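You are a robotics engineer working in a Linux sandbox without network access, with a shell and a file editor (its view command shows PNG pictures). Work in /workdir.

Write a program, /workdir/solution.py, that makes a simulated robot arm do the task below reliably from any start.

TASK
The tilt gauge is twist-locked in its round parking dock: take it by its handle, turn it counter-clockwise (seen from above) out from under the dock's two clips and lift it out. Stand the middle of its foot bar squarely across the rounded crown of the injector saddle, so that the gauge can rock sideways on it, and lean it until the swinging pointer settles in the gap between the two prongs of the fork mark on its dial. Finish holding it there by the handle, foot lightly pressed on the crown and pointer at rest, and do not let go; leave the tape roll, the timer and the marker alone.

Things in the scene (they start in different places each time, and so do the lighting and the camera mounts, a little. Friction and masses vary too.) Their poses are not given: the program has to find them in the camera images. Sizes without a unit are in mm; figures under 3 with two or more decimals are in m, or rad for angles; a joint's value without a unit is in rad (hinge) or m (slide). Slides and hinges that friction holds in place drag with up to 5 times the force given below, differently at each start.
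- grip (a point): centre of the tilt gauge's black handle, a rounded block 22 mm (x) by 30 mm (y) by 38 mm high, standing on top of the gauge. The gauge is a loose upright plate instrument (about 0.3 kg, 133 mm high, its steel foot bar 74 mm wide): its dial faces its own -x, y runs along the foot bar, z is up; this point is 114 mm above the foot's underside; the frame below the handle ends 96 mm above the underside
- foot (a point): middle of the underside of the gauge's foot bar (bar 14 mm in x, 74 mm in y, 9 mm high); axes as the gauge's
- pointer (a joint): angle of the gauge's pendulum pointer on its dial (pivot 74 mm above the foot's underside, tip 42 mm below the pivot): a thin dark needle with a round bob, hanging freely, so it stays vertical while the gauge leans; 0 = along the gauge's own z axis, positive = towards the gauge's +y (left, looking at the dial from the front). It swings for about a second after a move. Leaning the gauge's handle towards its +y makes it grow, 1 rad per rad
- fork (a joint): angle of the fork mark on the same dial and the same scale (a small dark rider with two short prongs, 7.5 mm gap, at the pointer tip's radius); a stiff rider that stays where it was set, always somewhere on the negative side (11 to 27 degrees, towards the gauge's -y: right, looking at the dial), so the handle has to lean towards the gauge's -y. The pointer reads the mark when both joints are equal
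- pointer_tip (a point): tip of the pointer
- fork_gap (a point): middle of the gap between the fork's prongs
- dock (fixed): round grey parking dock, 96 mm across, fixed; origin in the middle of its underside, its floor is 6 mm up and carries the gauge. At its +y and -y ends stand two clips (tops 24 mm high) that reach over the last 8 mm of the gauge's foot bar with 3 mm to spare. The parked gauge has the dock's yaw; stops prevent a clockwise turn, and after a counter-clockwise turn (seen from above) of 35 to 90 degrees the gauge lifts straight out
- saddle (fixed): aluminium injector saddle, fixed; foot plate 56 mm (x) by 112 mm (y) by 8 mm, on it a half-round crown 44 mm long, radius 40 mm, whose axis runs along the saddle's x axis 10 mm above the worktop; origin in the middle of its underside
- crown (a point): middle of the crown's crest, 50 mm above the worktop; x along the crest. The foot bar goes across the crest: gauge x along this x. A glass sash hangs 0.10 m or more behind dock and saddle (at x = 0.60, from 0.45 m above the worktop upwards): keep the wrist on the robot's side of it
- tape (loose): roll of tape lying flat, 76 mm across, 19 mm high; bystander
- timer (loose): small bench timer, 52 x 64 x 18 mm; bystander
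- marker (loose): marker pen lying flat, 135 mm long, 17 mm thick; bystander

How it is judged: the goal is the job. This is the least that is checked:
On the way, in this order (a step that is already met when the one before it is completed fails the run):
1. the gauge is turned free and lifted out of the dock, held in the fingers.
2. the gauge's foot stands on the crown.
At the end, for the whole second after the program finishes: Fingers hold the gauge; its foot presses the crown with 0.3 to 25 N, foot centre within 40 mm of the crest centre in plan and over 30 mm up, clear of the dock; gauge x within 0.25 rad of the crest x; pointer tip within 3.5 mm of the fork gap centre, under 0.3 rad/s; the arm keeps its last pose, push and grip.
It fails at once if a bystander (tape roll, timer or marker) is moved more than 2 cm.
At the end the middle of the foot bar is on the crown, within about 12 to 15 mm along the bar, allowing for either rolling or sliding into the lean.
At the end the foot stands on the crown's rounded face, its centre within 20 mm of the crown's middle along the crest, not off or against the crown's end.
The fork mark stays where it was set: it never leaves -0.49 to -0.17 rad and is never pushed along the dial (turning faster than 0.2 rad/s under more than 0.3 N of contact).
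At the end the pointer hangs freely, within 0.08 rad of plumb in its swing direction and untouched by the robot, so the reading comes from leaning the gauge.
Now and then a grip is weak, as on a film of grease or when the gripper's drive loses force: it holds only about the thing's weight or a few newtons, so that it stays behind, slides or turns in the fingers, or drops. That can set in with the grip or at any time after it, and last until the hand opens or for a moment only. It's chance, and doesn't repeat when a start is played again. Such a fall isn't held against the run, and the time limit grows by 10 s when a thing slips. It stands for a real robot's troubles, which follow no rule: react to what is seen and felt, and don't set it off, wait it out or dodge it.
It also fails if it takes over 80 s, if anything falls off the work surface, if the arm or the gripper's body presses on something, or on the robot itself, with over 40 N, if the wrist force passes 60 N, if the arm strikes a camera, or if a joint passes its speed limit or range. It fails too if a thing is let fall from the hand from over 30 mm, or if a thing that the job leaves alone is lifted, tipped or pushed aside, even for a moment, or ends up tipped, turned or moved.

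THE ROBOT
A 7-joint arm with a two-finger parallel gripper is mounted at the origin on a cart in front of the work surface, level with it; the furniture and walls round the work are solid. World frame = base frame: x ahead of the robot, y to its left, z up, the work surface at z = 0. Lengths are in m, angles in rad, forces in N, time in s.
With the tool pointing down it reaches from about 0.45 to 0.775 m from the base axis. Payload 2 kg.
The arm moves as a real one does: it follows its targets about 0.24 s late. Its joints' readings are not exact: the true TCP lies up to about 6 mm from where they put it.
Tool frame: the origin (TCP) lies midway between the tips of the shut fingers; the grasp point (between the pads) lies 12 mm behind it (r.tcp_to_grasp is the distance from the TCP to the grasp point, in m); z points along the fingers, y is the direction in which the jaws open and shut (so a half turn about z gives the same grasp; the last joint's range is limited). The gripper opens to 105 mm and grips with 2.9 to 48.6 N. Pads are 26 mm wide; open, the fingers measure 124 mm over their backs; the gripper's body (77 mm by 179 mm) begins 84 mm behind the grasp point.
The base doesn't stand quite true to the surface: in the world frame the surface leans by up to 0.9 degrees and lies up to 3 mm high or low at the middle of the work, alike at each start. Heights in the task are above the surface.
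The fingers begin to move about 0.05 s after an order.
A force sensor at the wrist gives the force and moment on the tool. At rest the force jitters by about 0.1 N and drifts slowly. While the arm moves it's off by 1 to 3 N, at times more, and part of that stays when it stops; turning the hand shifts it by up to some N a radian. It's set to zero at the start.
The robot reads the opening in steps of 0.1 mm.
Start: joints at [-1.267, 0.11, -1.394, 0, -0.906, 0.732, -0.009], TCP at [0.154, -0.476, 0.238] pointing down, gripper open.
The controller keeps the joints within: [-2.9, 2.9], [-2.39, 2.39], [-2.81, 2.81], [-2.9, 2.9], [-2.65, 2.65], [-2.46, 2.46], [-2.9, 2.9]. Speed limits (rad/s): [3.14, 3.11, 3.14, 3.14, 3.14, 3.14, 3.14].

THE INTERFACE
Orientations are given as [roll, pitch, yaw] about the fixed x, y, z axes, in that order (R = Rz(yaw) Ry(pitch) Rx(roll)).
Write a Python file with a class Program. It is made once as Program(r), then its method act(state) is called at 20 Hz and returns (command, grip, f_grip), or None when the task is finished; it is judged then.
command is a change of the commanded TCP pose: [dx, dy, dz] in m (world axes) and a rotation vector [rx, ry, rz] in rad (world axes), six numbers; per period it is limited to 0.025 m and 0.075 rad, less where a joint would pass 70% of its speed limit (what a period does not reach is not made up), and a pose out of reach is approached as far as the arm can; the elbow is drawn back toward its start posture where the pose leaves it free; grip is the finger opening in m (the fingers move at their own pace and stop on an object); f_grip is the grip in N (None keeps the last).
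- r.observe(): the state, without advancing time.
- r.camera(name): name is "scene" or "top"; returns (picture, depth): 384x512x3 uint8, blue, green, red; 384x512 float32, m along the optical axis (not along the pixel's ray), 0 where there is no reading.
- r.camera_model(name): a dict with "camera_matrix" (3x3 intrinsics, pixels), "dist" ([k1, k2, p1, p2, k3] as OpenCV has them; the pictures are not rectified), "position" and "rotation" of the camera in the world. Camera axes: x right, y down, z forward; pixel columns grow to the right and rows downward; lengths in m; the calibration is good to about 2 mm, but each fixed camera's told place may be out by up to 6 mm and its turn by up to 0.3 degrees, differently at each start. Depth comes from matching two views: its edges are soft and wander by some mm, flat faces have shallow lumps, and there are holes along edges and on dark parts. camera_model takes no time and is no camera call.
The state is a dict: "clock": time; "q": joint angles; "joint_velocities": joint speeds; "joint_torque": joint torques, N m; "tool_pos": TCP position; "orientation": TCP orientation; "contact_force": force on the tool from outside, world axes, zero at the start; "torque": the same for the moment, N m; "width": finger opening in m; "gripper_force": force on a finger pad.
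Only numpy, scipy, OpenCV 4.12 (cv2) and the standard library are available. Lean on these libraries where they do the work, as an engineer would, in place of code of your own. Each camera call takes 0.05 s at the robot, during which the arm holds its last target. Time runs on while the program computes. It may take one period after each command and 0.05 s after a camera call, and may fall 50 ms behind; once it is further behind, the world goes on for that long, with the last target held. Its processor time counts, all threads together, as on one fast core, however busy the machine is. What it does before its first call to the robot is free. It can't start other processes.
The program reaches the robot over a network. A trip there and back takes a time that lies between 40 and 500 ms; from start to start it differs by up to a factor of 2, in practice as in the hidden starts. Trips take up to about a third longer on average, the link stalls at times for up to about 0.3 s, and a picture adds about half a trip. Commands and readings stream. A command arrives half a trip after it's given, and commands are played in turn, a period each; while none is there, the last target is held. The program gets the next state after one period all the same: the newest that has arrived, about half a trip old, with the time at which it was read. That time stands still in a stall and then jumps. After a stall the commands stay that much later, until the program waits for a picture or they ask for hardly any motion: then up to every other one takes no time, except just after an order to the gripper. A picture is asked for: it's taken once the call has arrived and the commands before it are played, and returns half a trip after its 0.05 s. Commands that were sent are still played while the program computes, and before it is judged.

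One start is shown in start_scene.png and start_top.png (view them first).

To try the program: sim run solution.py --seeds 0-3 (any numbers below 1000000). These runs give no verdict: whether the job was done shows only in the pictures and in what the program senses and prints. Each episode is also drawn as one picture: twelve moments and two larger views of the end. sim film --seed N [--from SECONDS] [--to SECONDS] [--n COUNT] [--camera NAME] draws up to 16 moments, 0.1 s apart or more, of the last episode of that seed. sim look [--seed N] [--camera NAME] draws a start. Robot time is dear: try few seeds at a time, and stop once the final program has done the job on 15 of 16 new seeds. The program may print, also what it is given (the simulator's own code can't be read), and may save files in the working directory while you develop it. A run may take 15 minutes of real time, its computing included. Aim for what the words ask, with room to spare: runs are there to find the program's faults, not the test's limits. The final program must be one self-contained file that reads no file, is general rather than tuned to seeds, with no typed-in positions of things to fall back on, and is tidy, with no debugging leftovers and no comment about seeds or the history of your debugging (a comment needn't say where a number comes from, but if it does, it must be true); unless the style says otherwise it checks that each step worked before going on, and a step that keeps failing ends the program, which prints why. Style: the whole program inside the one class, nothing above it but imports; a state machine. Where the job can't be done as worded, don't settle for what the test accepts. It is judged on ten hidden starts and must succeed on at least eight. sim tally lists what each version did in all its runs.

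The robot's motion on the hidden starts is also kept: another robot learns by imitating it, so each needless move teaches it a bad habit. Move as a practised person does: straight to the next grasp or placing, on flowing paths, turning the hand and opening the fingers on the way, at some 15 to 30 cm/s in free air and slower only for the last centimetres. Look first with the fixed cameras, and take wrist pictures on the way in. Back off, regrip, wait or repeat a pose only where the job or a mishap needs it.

View /workdir/start_scene.png

View /workdir/start_top.png

```bash
cd /workdir; ls -la; sim --help; sim run --help; sim look --help; sim film --help; nproc; python3 -c "import cv2,scipy,numpy;print(cv2.__version__,scipy.__version__,numpy.__version__)"; python3 -c "import matplotlib"
```

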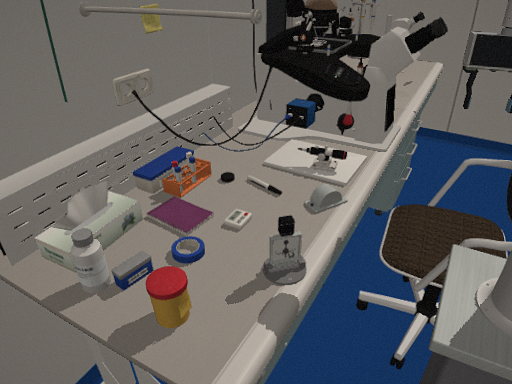

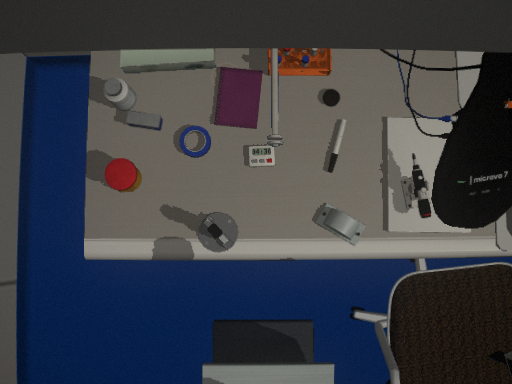

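```text
total 616
drwxr-xr-x  3 agent agent   4096 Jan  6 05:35 .
drwxr-xr-x 23 root  root    4096 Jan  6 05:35 ..
drwxr-xr-x  2 agent agent   4096 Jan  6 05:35 pics
-rw-r--r--  1 agent agent 332755 Jan  1  1970 start_scene.png
-rw-r--r--  1 agent agent 281001 Jan  1  1970 start_top.png
usage: sim [-h] {run,look,film,tally} ...

positional arguments:
  {run,look,film,tally}

options:
  -h, --help            show this help message and exit
usage: sim run [-h] [--seeds SEEDS] [--film] program

positional arguments:
  program

options:
  -h, --help     show this help message and exit
  --seeds SEEDS
  --film
usage: sim look [-h] [--seed SEED] [--camera CAMERA]

options:
  -h, --help       show this help message and exit
  --seed SEED
  --camera CAMERA
usage: sim film [-h] [--seed SEED] [--from START] [--to STOP] [--n N]
                [--camera CAMERA]

options:
  -h, --help       show this help message and exit
  --seed SEED
  --from START
  --to STOP
  --n N
  --camera CAMERA
4
4.12.0 1.16.1 2.3.5
Traceback (most recent call last):
  File "<string>", line 1, in <module>
    import matplotlib
ModuleNotFoundError: No module named 'matplotlib'
```

```bash
cd /workdir; mkdir -p d; cat > grab.py <<'E'
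import numpy as np, pickle, time, os
class Program:
    def __init__(s,r):
        s.r=r
    def act(s,st):
        r=s.r
        out={'st':st}
        for n in('scene','top'):
            out[n]=[r.camera(n) for i in range(3)]
            out[n+'_m']=r.camera_model(n)
            print(n,out[n+'_m'], r.observe()['clock'])
        print(st, r.tcp_to_grasp, [a for a in dir(r) if not a.startswith('_')])
        pickle.dump(out,open('d/g_%d.pkl'%time.time_ns(),'wb'))
        return None
E
time sim run grab.py --seeds 0-5; ls d pics
```

```text
seed 0: ran (3.35 s)
  peaks (forces smoothed over 0.04 s; joint_speed as a share of its limit): {'wrist_N': 0.02, 'joint_speed': 0.0}
  printed:
    scene {'camera_matrix': array([[387.24185434,   0.        , 256.25261155],
           [  0.        , 387.24185434, 197.13777646],
           [  0.        ,   0.        ,   1.        ]]), 'dist': array([-0.0764372,  0.       ,  0.       ,  0.       ,  0.       ]), 'position': array([0.2017308 , 0.68179758, 0.56832841]), 'rotation': array([-2.13154293,  0.01324734, -2.65386806])} 0.9333
    top {'camera_matrix': array([[576.90517966,   0.        , 253.52594261],
           [  0.        , 576.90517966, 182.42557879],
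           [  0.        ,   0.        ,   1.        ]]), 'dist': array([-0.16959873,  0.        ,  0.        ,  0.        ,  0.        ]), 'position': array([0.45729547, 0.04431559, 1.4024346 ]), 'rotation': array([-3.03610143e+00,  5.49303239e-04, -1.56813422e+00])} 1.9583
    {'clock': 0.0, 'q': array([-1.26691242e+00,  1.10653950e-01, -1.39454461e+00,  7.26241923e-05,
           -9.06108974e-01,  7.31691792e-01, -8.88786933e-03]), 'joint_velocities': array([-0.00181868, -0.00074168, -0.00202124, -0.00020549,  0.00154408,
            0.00316439,  0.00037689]), 'joint_torque': array([ 1.65550222e-01, -3.04759904e+01,  2.05629438e+01, -5.06911449e-01,
            1.50960269e+00, -2.98822636e-02,  1.93873449e-02]), 'tool_pos': array([ 0.15381087, -0.47546734,  0.23788171]), 'orientation': array([ 3.14150769e+00, -1.40597660e-03,  1.88357297e+00]), 'contact_force': array([0., 0., 0.]), 'torque': array([-0.00195474, -0.0012644 , -0.00294024]), 'gripper_force': 0.0, 'width': 0.105223} 0.0115 ['IKError', 'camera', 'camera_model', 'observe', 'tcp_to_grasp']
seed 1: ran (3.77 s)
  peaks (forces smoothed over 0.04 s; joint_speed as a share of its limit): {'wrist_N': 0.02, 'joint_speed': 0.0}
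  printed:
    scene {'camera_matrix': array([[387.24185434,   0.        , 256.25261155],
           [  0.        , 387.24185434, 197.13777646],
           [  0.        ,   0.        ,   1.        ]]), 'dist': array([-0.0764372,  0.       ,  0.       ,  0.       ,  0.       ]), 'position': array([0.21793016, 0.70017617, 0.570866  ]), 'rotation': array([-2.13846002, -0.00360845, -2.60328429])} 1.1167
    top {'camera_matrix': array([[576.90517966,   0.        , 253.52594261],
           [  0.        , 576.90517966, 182.42557879],
           [  0.        ,   0.        ,   1.        ]]), 'dist': array([-0.16959873,  0.        ,  0.        ,  0.        ,  0.        ]), 'position': array([0.45702291, 0.03363578, 1.3979279 ]), 'rotation': array([-3.06065820e+00, -2.63774571e-03, -1.58999872e+00])} 2.35
    {'clock': 0.0, 'q': array([-1.26690467e+00,  1.10661055e-01, -1.39455543e+00,  6.49064711e-05,
           -9.06106784e-01,  7.31712300e-01, -8.90319460e-03]), 'joint_velocities': array([-1.52770201e-03, -2.69053294e-06,  1.77519654e-03,  1.51594827e-03,
            1.79386198e-03,  1.65396361e-03,  9.46980228e-04]), 'joint_torque': array([ 1.68395540e-01, -3.04548185e+01,  2.05731219e+01, -4.81708715e-01,
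            1.52846232e+00, -2.17507851e-02,  1.90558505e-02]), 'tool_pos': array([ 0.15380844, -0.47545736,  0.23787341]), 'orientation': array([ 3.14151504e+00, -1.44227907e-03,  1.88359554e+00]), 'contact_force': array([0., 0., 0.]), 'torque': array([ 0.00290145, -0.00663839,  0.00196404]), 'gripper_force': 0.0, 'width': 0.105223} 0.0115 ['IKError', 'camera', 'camera_model', 'observe', 'tcp_to_grasp']
seed 2: ran (3.86 s)
  peaks (forces smoothed over 0.04 s; joint_speed as a share of its limit): {'wrist_N': 0.02, 'joint_speed': 0.0}
  printed:
    scene {'camera_matrix': array([[387.24185434,   0.        , 256.25261155],
           [  0.        , 387.24185434, 197.13777646],
           [  0.        ,   0.        ,   1.        ]]), 'dist': array([-0.0764372,  0.       ,  0.       ,  0.       ,  0.       ]), 'position': array([0.19715937, 0.68147693, 0.57696995]), 'rotation': array([-2.14208623, -0.01011127, -2.617049  ])} 1.15
    top {'camera_matrix': array([[576.90517966,   0.        , 253.52594261],
           [  0.        , 576.90517966, 182.42557879],
           [  0.        ,   0.        ,   1.        ]]), 'dist': array([-0.16959873,  0.        ,  0.        ,  0.        ,  0.        ]), 'position': array([0.44360887, 0.02604177, 1.42692602]), 'rotation': array([-3.03975125,  0.00824339, -1.60016873])} 2.4333
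    {'clock': 0.0, 'q': array([-1.26689423e+00,  1.10661321e-01, -1.39455044e+00,  7.19011610e-05,
           -9.06115220e-01,  7.31718520e-01, -8.89802738e-03]), 'joint_velocities': array([ 0.00141162,  0.00079125,  0.00081924, -0.00165617,  0.00154822,
            0.00063864,  0.00033188]), 'joint_torque': array([ 1.65168274e-01, -3.04742519e+01,  2.05414789e+01, -5.07142384e-01,
            1.51540295e+00, -2.84453595e-02, -3.51337195e-03]), 'tool_pos': array([ 0.1538151 , -0.47545147,  0.23787489]), 'orientation': array([ 3.14150798e+00, -1.45215155e-03,  1.88360127e+00]), 'contact_force': array([0., 0., 0.]), 'torque': array([ 0.00073072,  0.00381222, -0.00207628]), 'gripper_force': 0.0, 'width': 0.105223} 0.0115 ['IKError', 'camera', 'camera_model', 'observe', 'tcp_to_grasp']
seed 3: ran (3.33 s)
  peaks (forces smoothed over 0.04 s; joint_speed as a share of its limit): {'wrist_N': 0.02, 'joint_speed': 0.0}
  printed:
    scene {'camera_matrix': array([[387.24185434,   0.        , 256.25261155],
           [  0.        , 387.24185434, 197.13777646],
           [  0.        ,   0.        ,   1.        ]]), 'dist': array([-0.0764372,  0.       ,  0.       ,  0.       ,  0.       ]), 'position': array([0.20675822, 0.69314292, 0.58115804]), 'rotation': array([-2.13684192, -0.02728076, -2.60284002])} 0.925
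    top {'camera_matrix': array([[576.90517966,   0.        , 253.52594261],
           [  0.        , 576.90517966, 182.42557879],
           [  0.        ,   0.        ,   1.        ]]), 'dist': array([-0.16959873,  0.        ,  0.        ,  0.        ,  0.        ]), 'position': array([0.45880311, 0.02562805, 1.4216767 ]), 'rotation': array([-3.05323704,  0.00612372, -1.58331449])} 1.9333
    {'clock': 0.0, 'q': array([-1.26690175e+00,  1.10659926e-01, -1.39455818e+00,  7.10200349e-05,
           -9.06096349e-01,  7.31708215e-01, -8.89558250e-03]), 'joint_velocities': array([ 3.72935634e-04,  1.18397178e-03, -7.65949252e-04, -1.19286890e-03,
            5.84162451e-04, -1.06721312e-03,  7.23829052e-05]), 'joint_torque': array([ 1.86663233e-01, -3.04652107e+01,  2.05525325e+01, -5.26477646e-01,
            1.51485252e+00, -1.61566791e-02,  2.34745087e-02]), 'tool_pos': array([ 0.15381363, -0.47546054,  0.23787344]), 'orientation': array([ 3.14150907e+00, -1.42933286e-03,  1.88359125e+00]), 'contact_force': array([0., 0., 0.]), 'torque': array([-0.00193104, -0.0026845 , -0.00410507]), 'gripper_force': 0.0, 'width': 0.105223} 0.0115 ['IKError', 'camera', 'camera_model', 'observe', 'tcp_to_grasp']
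seed 4: ran (4.08 s)
  peaks (forces smoothed over 0.04 s; joint_speed as a share of its limit): {'wrist_N': 0.02, 'joint_speed': 0.0}
  printed:
    scene {'camera_matrix': array([[387.24185434,   0.        , 256.25261155],
           [  0.        , 387.24185434, 197.13777646],
           [  0.        ,   0.        ,   1.        ]]), 'dist': array([-0.0764372,  0.       ,  0.       ,  0.       ,  0.       ]), 'position': array([0.21337059, 0.7039251 , 0.59258076]), 'rotation': array([-2.14902633, -0.01524787, -2.6188272 ])} 1.25
    top {'camera_matrix': array([[576.90517966,   0.        , 253.52594261],
           [  0.        , 576.90517966, 182.42557879],
           [  0.        ,   0.        ,   1.        ]]), 'dist': array([-0.16959873,  0.        ,  0.        ,  0.        ,  0.        ]), 'position': array([0.45917591, 0.0318507 , 1.39449777]), 'rotation': array([-3.03399935e+00, -2.91032609e-03, -1.60355150e+00])} 2.6417
    {'clock': 0.0, 'q': array([-1.26690284e+00,  1.10661382e-01, -1.39455263e+00,  7.72370454e-05,
           -9.06105167e-01,  7.31707686e-01, -8.91240793e-03]), 'joint_velocities': array([-4.04137275e-04, -8.01219552e-04, -1.28679300e-03,  2.63805965e-04,
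            1.34734064e-03, -2.55070458e-04,  6.72235830e-05]), 'joint_torque': array([ 1.72766164e-01, -3.04913863e+01,  2.05447956e+01, -5.03259712e-01,
            1.50522118e+00, -5.73033120e-04, -8.64225302e-03]), 'tool_pos': array([ 0.15381517, -0.47545865,  0.23787456]), 'orientation': array([ 3.14150280e+00, -1.43346686e-03,  1.88360740e+00]), 'contact_force': array([0., 0., 0.]), 'torque': array([ 0.00762482, -0.00547646,  0.00818818]), 'gripper_force': 0.0, 'width': 0.105223} 0.0115 ['IKError', 'camera', 'camera_model', 'observe', 'tcp_to_grasp']
seed 5: ran (3.27 s)
  peaks (forces smoothed over 0.04 s; joint_speed as a share of its limit): {'wrist_N': 0.02, 'joint_speed': 0.0}
  printed:
    scene {'camera_matrix': array([[387.24185434,   0.        , 256.25261155],
           [  0.        , 387.24185434, 197.13777646],
           [  0.        ,   0.        ,   1.        ]]), 'dist': array([-0.0764372,  0.       ,  0.       ,  0.       ,  0.       ]), 'position': array([0.20864726, 0.70945433, 0.56958677]), 'rotation': array([-2.10021282e+00,  2.51002497e-03, -2.60232286e+00])} 0.8917
    top {'camera_matrix': array([[576.90517966,   0.        , 253.52594261],
           [  0.        , 576.90517966, 182.42557879],
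           [  0.        ,   0.        ,   1.        ]]), 'dist': array([-0.16959873,  0.        ,  0.        ,  0.        ,  0.        ]), 'position': array([0.43392223, 0.03196288, 1.4247822 ]), 'rotation': array([-3.02829830e+00,  5.81352206e-04, -1.59057808e+00])} 1.875
    {'clock': 0.0, 'q': array([-1.26690117e+00,  1.10653161e-01, -1.39455465e+00,  5.91961466e-05,
           -9.06103694e-01,  7.31697944e-01, -8.91475628e-03]), 'joint_velocities': array([-0.00080481, -0.00168146,  0.00023185, -0.00023651,  0.00146127,
           -0.00236616, -0.00108648]), 'joint_torque': array([ 1.81596895e-01, -3.04965286e+01,  2.05642000e+01, -5.36222930e-01,
            1.50140066e+00, -3.37033572e-02,  2.80272619e-02]), 'tool_pos': array([ 0.15380979, -0.47546375,  0.23787798]), 'orientation': array([ 3.14152096e+00, -1.41620742e-03,  1.88361021e+00]), 'contact_force': array([0., 0., 0.]), 'torque': array([-0.00064438,  0.00172481,  0.0027649 ]), 'gripper_force': 0.0, 'width': 0.105223} 0.0115 ['IKError', 'camera', 'camera_model', 'observe', 'tcp_to_grasp']
6 run
d:
g_1799213892489977860.pkl
g_1799213892536086523.pkl
g_1799213892795398038.pkl
g_1799213892807540717.pkl
g_1799213897826414287.pkl
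g_1799213898092311517.pkl

pics:

real	0m12.846s
user	0m0.020s
sys	0m0.022s
```

```bash
cd /workdir; cat > u.py <<'E'
import numpy as np, cv2, pickle, glob
from scipy.spatial.transform import Rotation as Ro
def load():
    D=[pickle.load(open(f,'rb')) for f in sorted(glob.glob('d/g_*.pkl'))]
    return D
def Rm(m): return Ro.from_euler('xyz',m['rotation']).as_matrix()
def proj(m,P):
    c=(np.asarray(P)-m['position'])@Rm(m); x=c[...,:2]/c[...,2:]
    x=x*(1+m['dist'][0]*(x**2).sum(-1,keepdims=True)); K=m['camera_matrix']
    return x*K[0,0]+K[:2,2]
def cloud(m,d):
    u,v=np.meshgrid(np.arange(512.),np.arange(384.))
    x=cv2.undistortPoints(np.stack([u,v],-1).reshape(-1,1,2),m['camera_matrix'],m['dist']).reshape(384,512,2)
    c=np.concatenate([x,np.ones((384,512,1))],-1)*d[...,None]
    return c@Rm(m).T+m['position']
E
cat > v1.py <<'E'
from u import *
D=load()
for d in D: print(d['scene_m']['position'])
cv2.imwrite('a.png',np.vstack([np.hstack([d['scene'][0][0] for d in D[i:i+3]]) for i in (0,3)]))
cv2.imwrite('b.png',np.vstack([np.hstack([d['top'][0][0] for d in D[i:i+3]]) for i in (0,3)]))
rows=[]
for d in D[:3]:
    im,dp=d['top'][0]; P=cloud(d['top_m'],dp)
    h=cv2.applyColorMap(np.clip((P[...,2]+.02)/.16*255,0,255).astype('u1'),cv2.COLORMAP_TURBO); h[dp==0]=0
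    rows.append(cv2.resize(np.hstack([im[170:270,160:400],h[170:270,160:400]]),None,fx=3.5,fy=3.5,interpolation=0))
cv2.imwrite('c.png',np.vstack(rows))
rows=[]
for d in D[:2]:
    im,dp=d['scene'][0]; P=cloud(d['scene_m'],dp)
    h=cv2.applyColorMap(np.clip((P[...,2]+.02)/.16*255,0,255).astype('u1'),cv2.COLORMAP_TURBO); h[dp==0]=0
    rows.append(cv2.resize(np.hstack([im[160:310,220:400],h[160:310,220:400]]),None,fx=4,fy=4,interpolation=0))
cv2.imwrite('e.png',np.vstack(rows))
E
python3 v1.py
```

View /workdir/a.png

View /workdir/b.png

View /workdir/c.png

View /workdir/e.png

```text
[0.20675822 0.69314292 0.58115804]
[0.21793016 0.70017617 0.570866  ]
[0.2017308  0.68179758 0.56832841]
[0.19715937 0.68147693 0.57696995]
[0.20864726 0.70945433 0.56958677]
[0.21337059 0.7039251  0.59258076]
```

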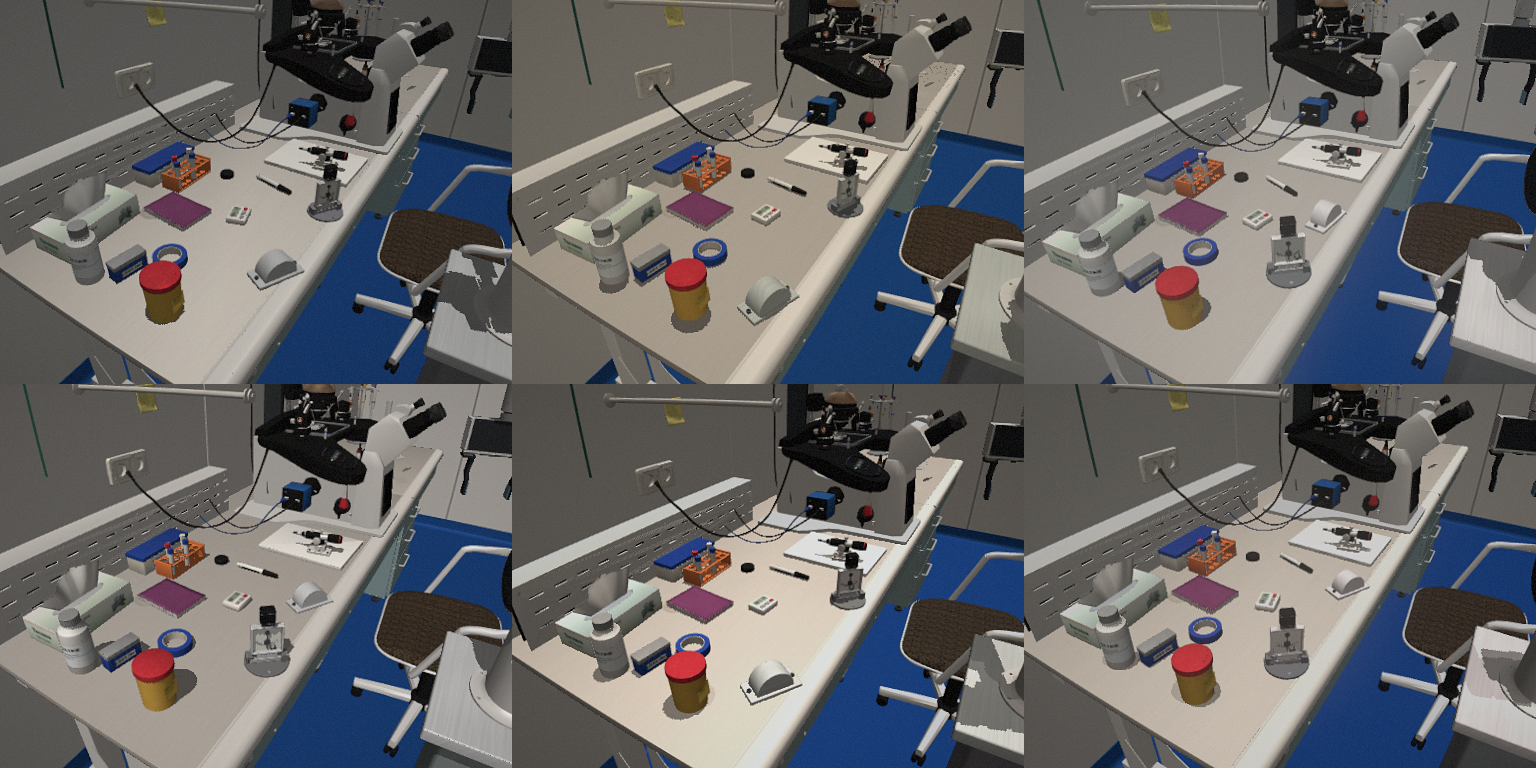

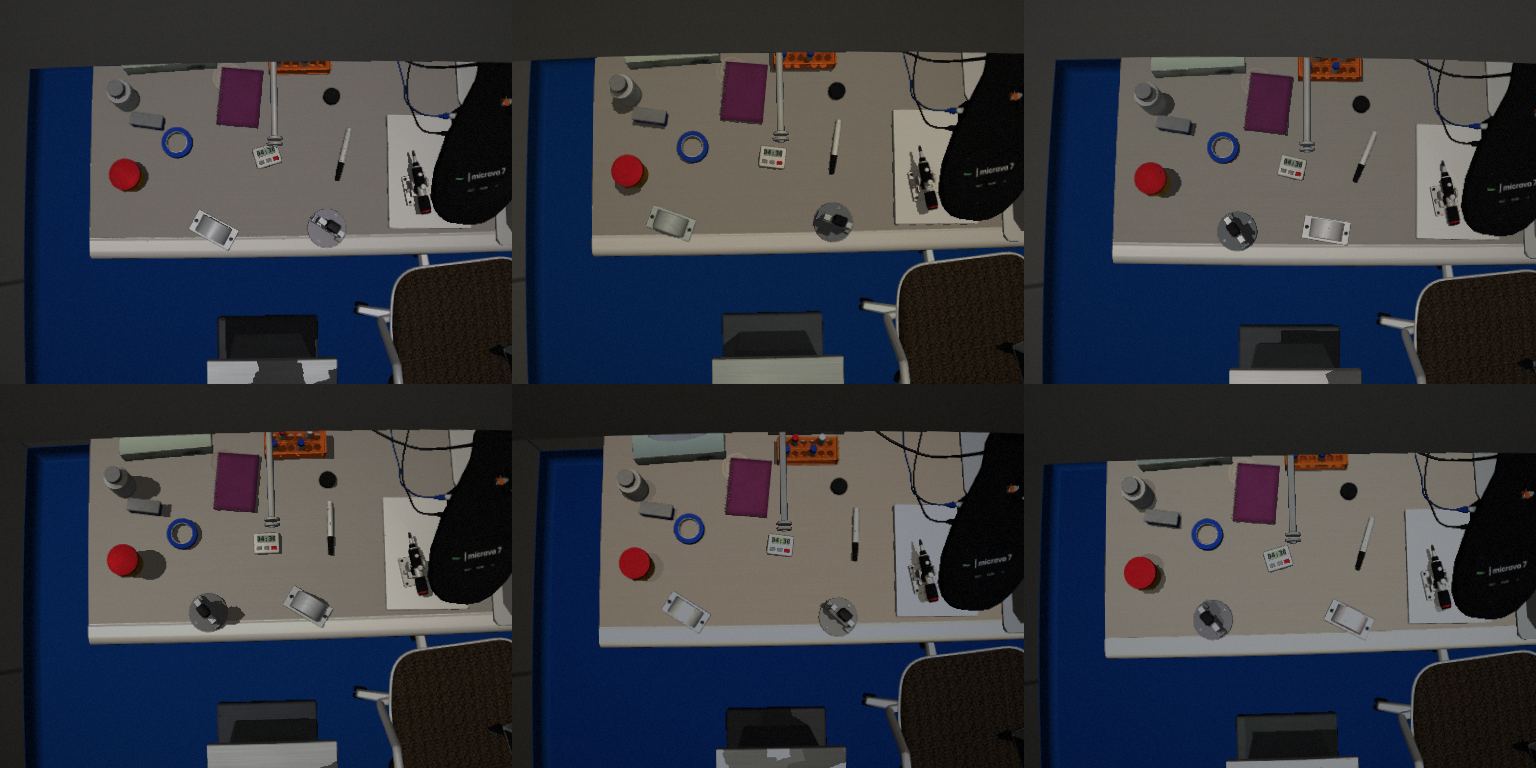

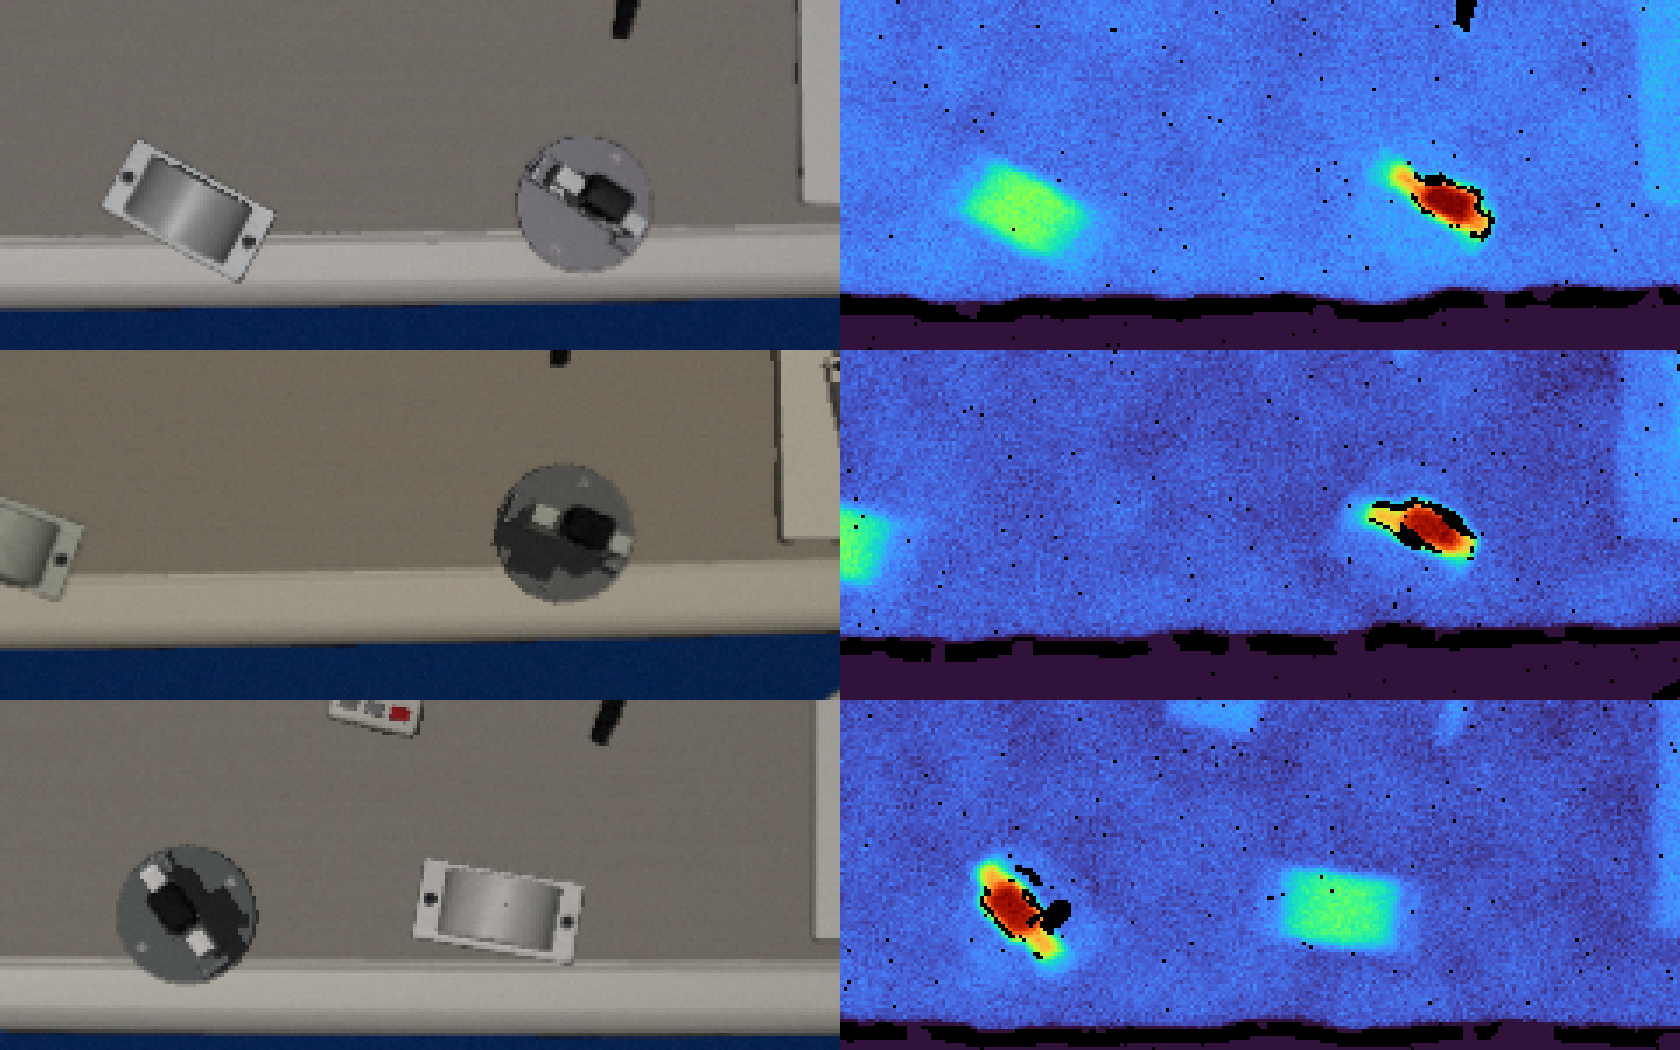

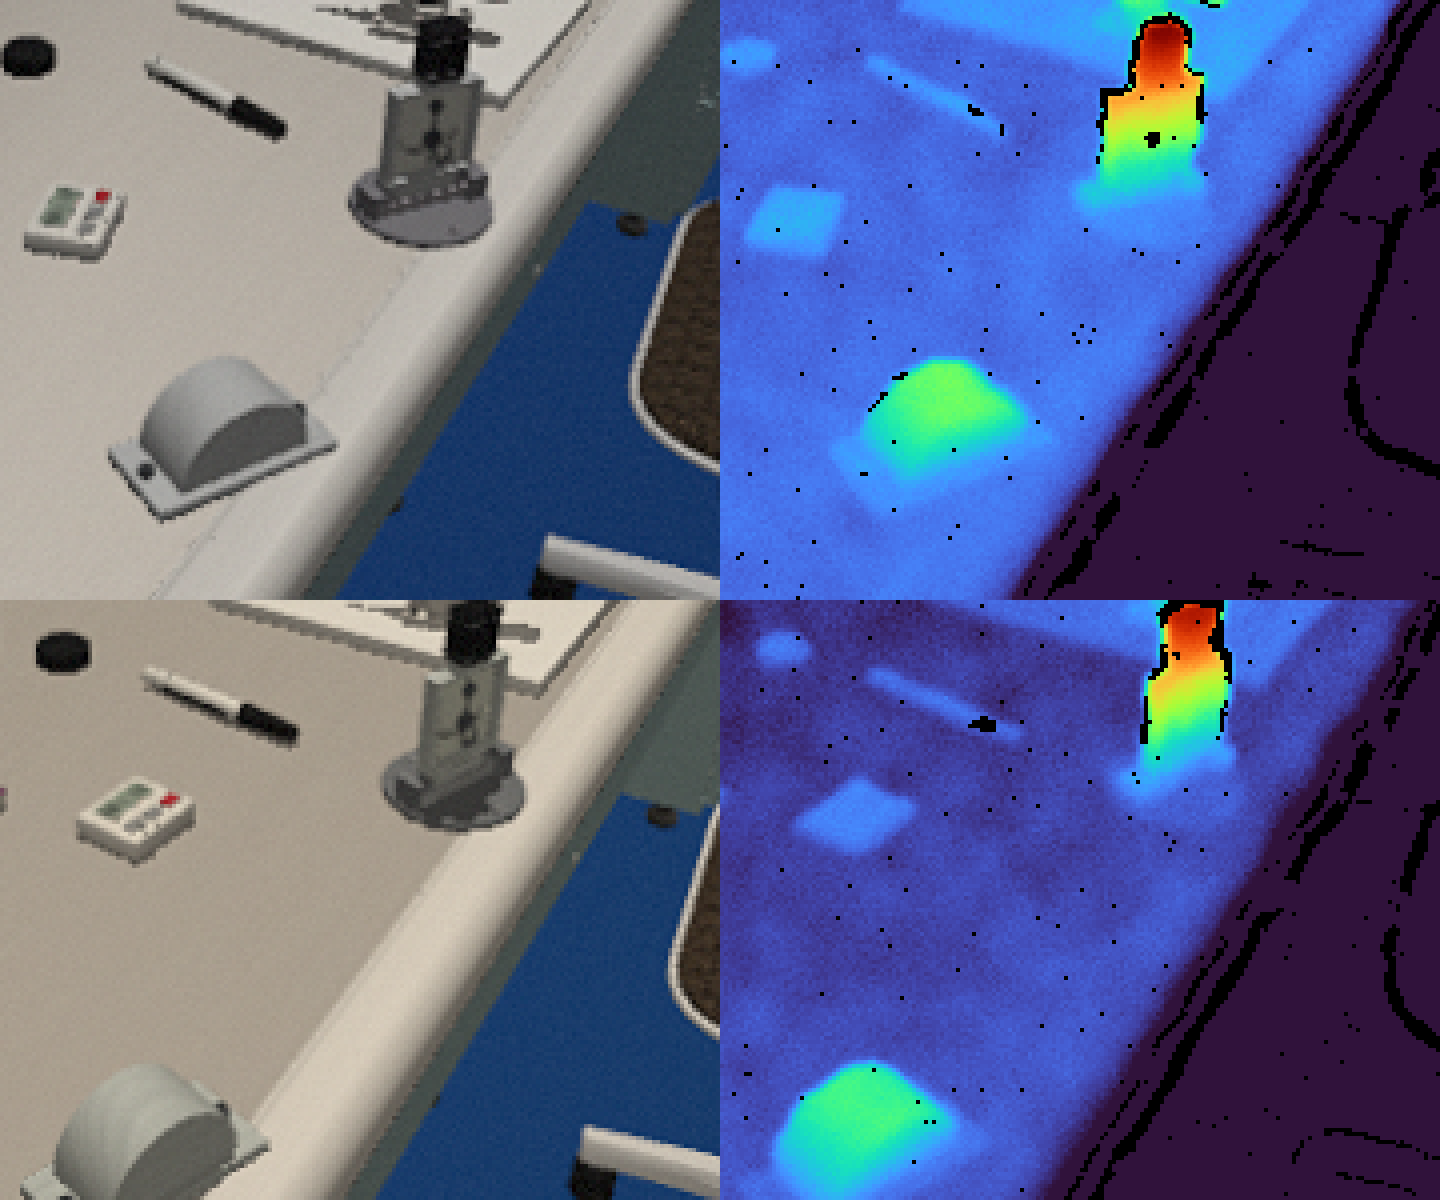

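```bash
cd /workdir; sim look --seed 2 --camera scene; sim look --seed 2; sim film --seed 2 --n 1; ls -la pics; python3 -c "
import cv2,glob
for f in glob.glob('pics/*'): print(f,cv2.imread(f).shape)"
cat > v2.py <<'E'
from u import *
D=load()
T=[]
for d in D:
    P=cloud(d['top_m'],d['top'][0][1]); k=(P[...,2]>.11)&(P[...,2]<.15)&(abs(P[...,0]-.48)<.07)&(abs(P[...,1])<.25)
    c=P[k].mean(0); print(c); c[2]=.06
    u,v=proj(d['scene_m'],c).astype(int)
    im=np.mean([x[0] for x in d['scene']],0)
    print(np.std(d['scene'][0][0].astype(float)-d['scene'][1][0])/1.41)
    t=im[v-38:v+38,u-26:u+26]
    T.append(cv2.resize(np.clip(t*1.4,0,255).astype('u1'),None,fx=10,fy=10,interpolation=0))
cv2.imwrite('a.png',np.vstack([np.hstack(T[:3]),np.hstack(T[3:])]))
E
python3 v2.py
```

View /workdir/a.png

```text
picture: /workdir/pics/look_1.png
picture: /workdir/pics/look_2.png
picture: /workdir/pics/part_0_2.png
total 896
drwxr-xr-x 2 agent agent   4096 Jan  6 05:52 .
drwxr-xr-x 4 agent agent   4096 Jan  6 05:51 ..
-rw-r--r-- 1 agent agent 340301 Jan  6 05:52 look_1.png
-rw-r--r-- 1 agent agent 340301 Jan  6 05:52 look_2.png
-rw-r--r-- 1 agent agent 217991 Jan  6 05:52 part_0_2.png
pics/part_0_2.png (450, 1200, 3)
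pics/look_1.png (384, 512, 3)
pics/look_2.png (384, 512, 3)
[ 0.46973448 -0.1453909   0.132289  ]
2.1658045057717765
[ 0.47292428 -0.13547128  0.12800616]
2.063773345318797
[0.48891253 0.14447572 0.12803193]
1.935488156324383
[0.47760935 0.1477423  0.13381126]
2.0455463410751498
[ 0.46778611 -0.14614635  0.12293378]
2.08504417027171
[0.48604682 0.18185039 0.1255084 ]
2.073972822617372
```

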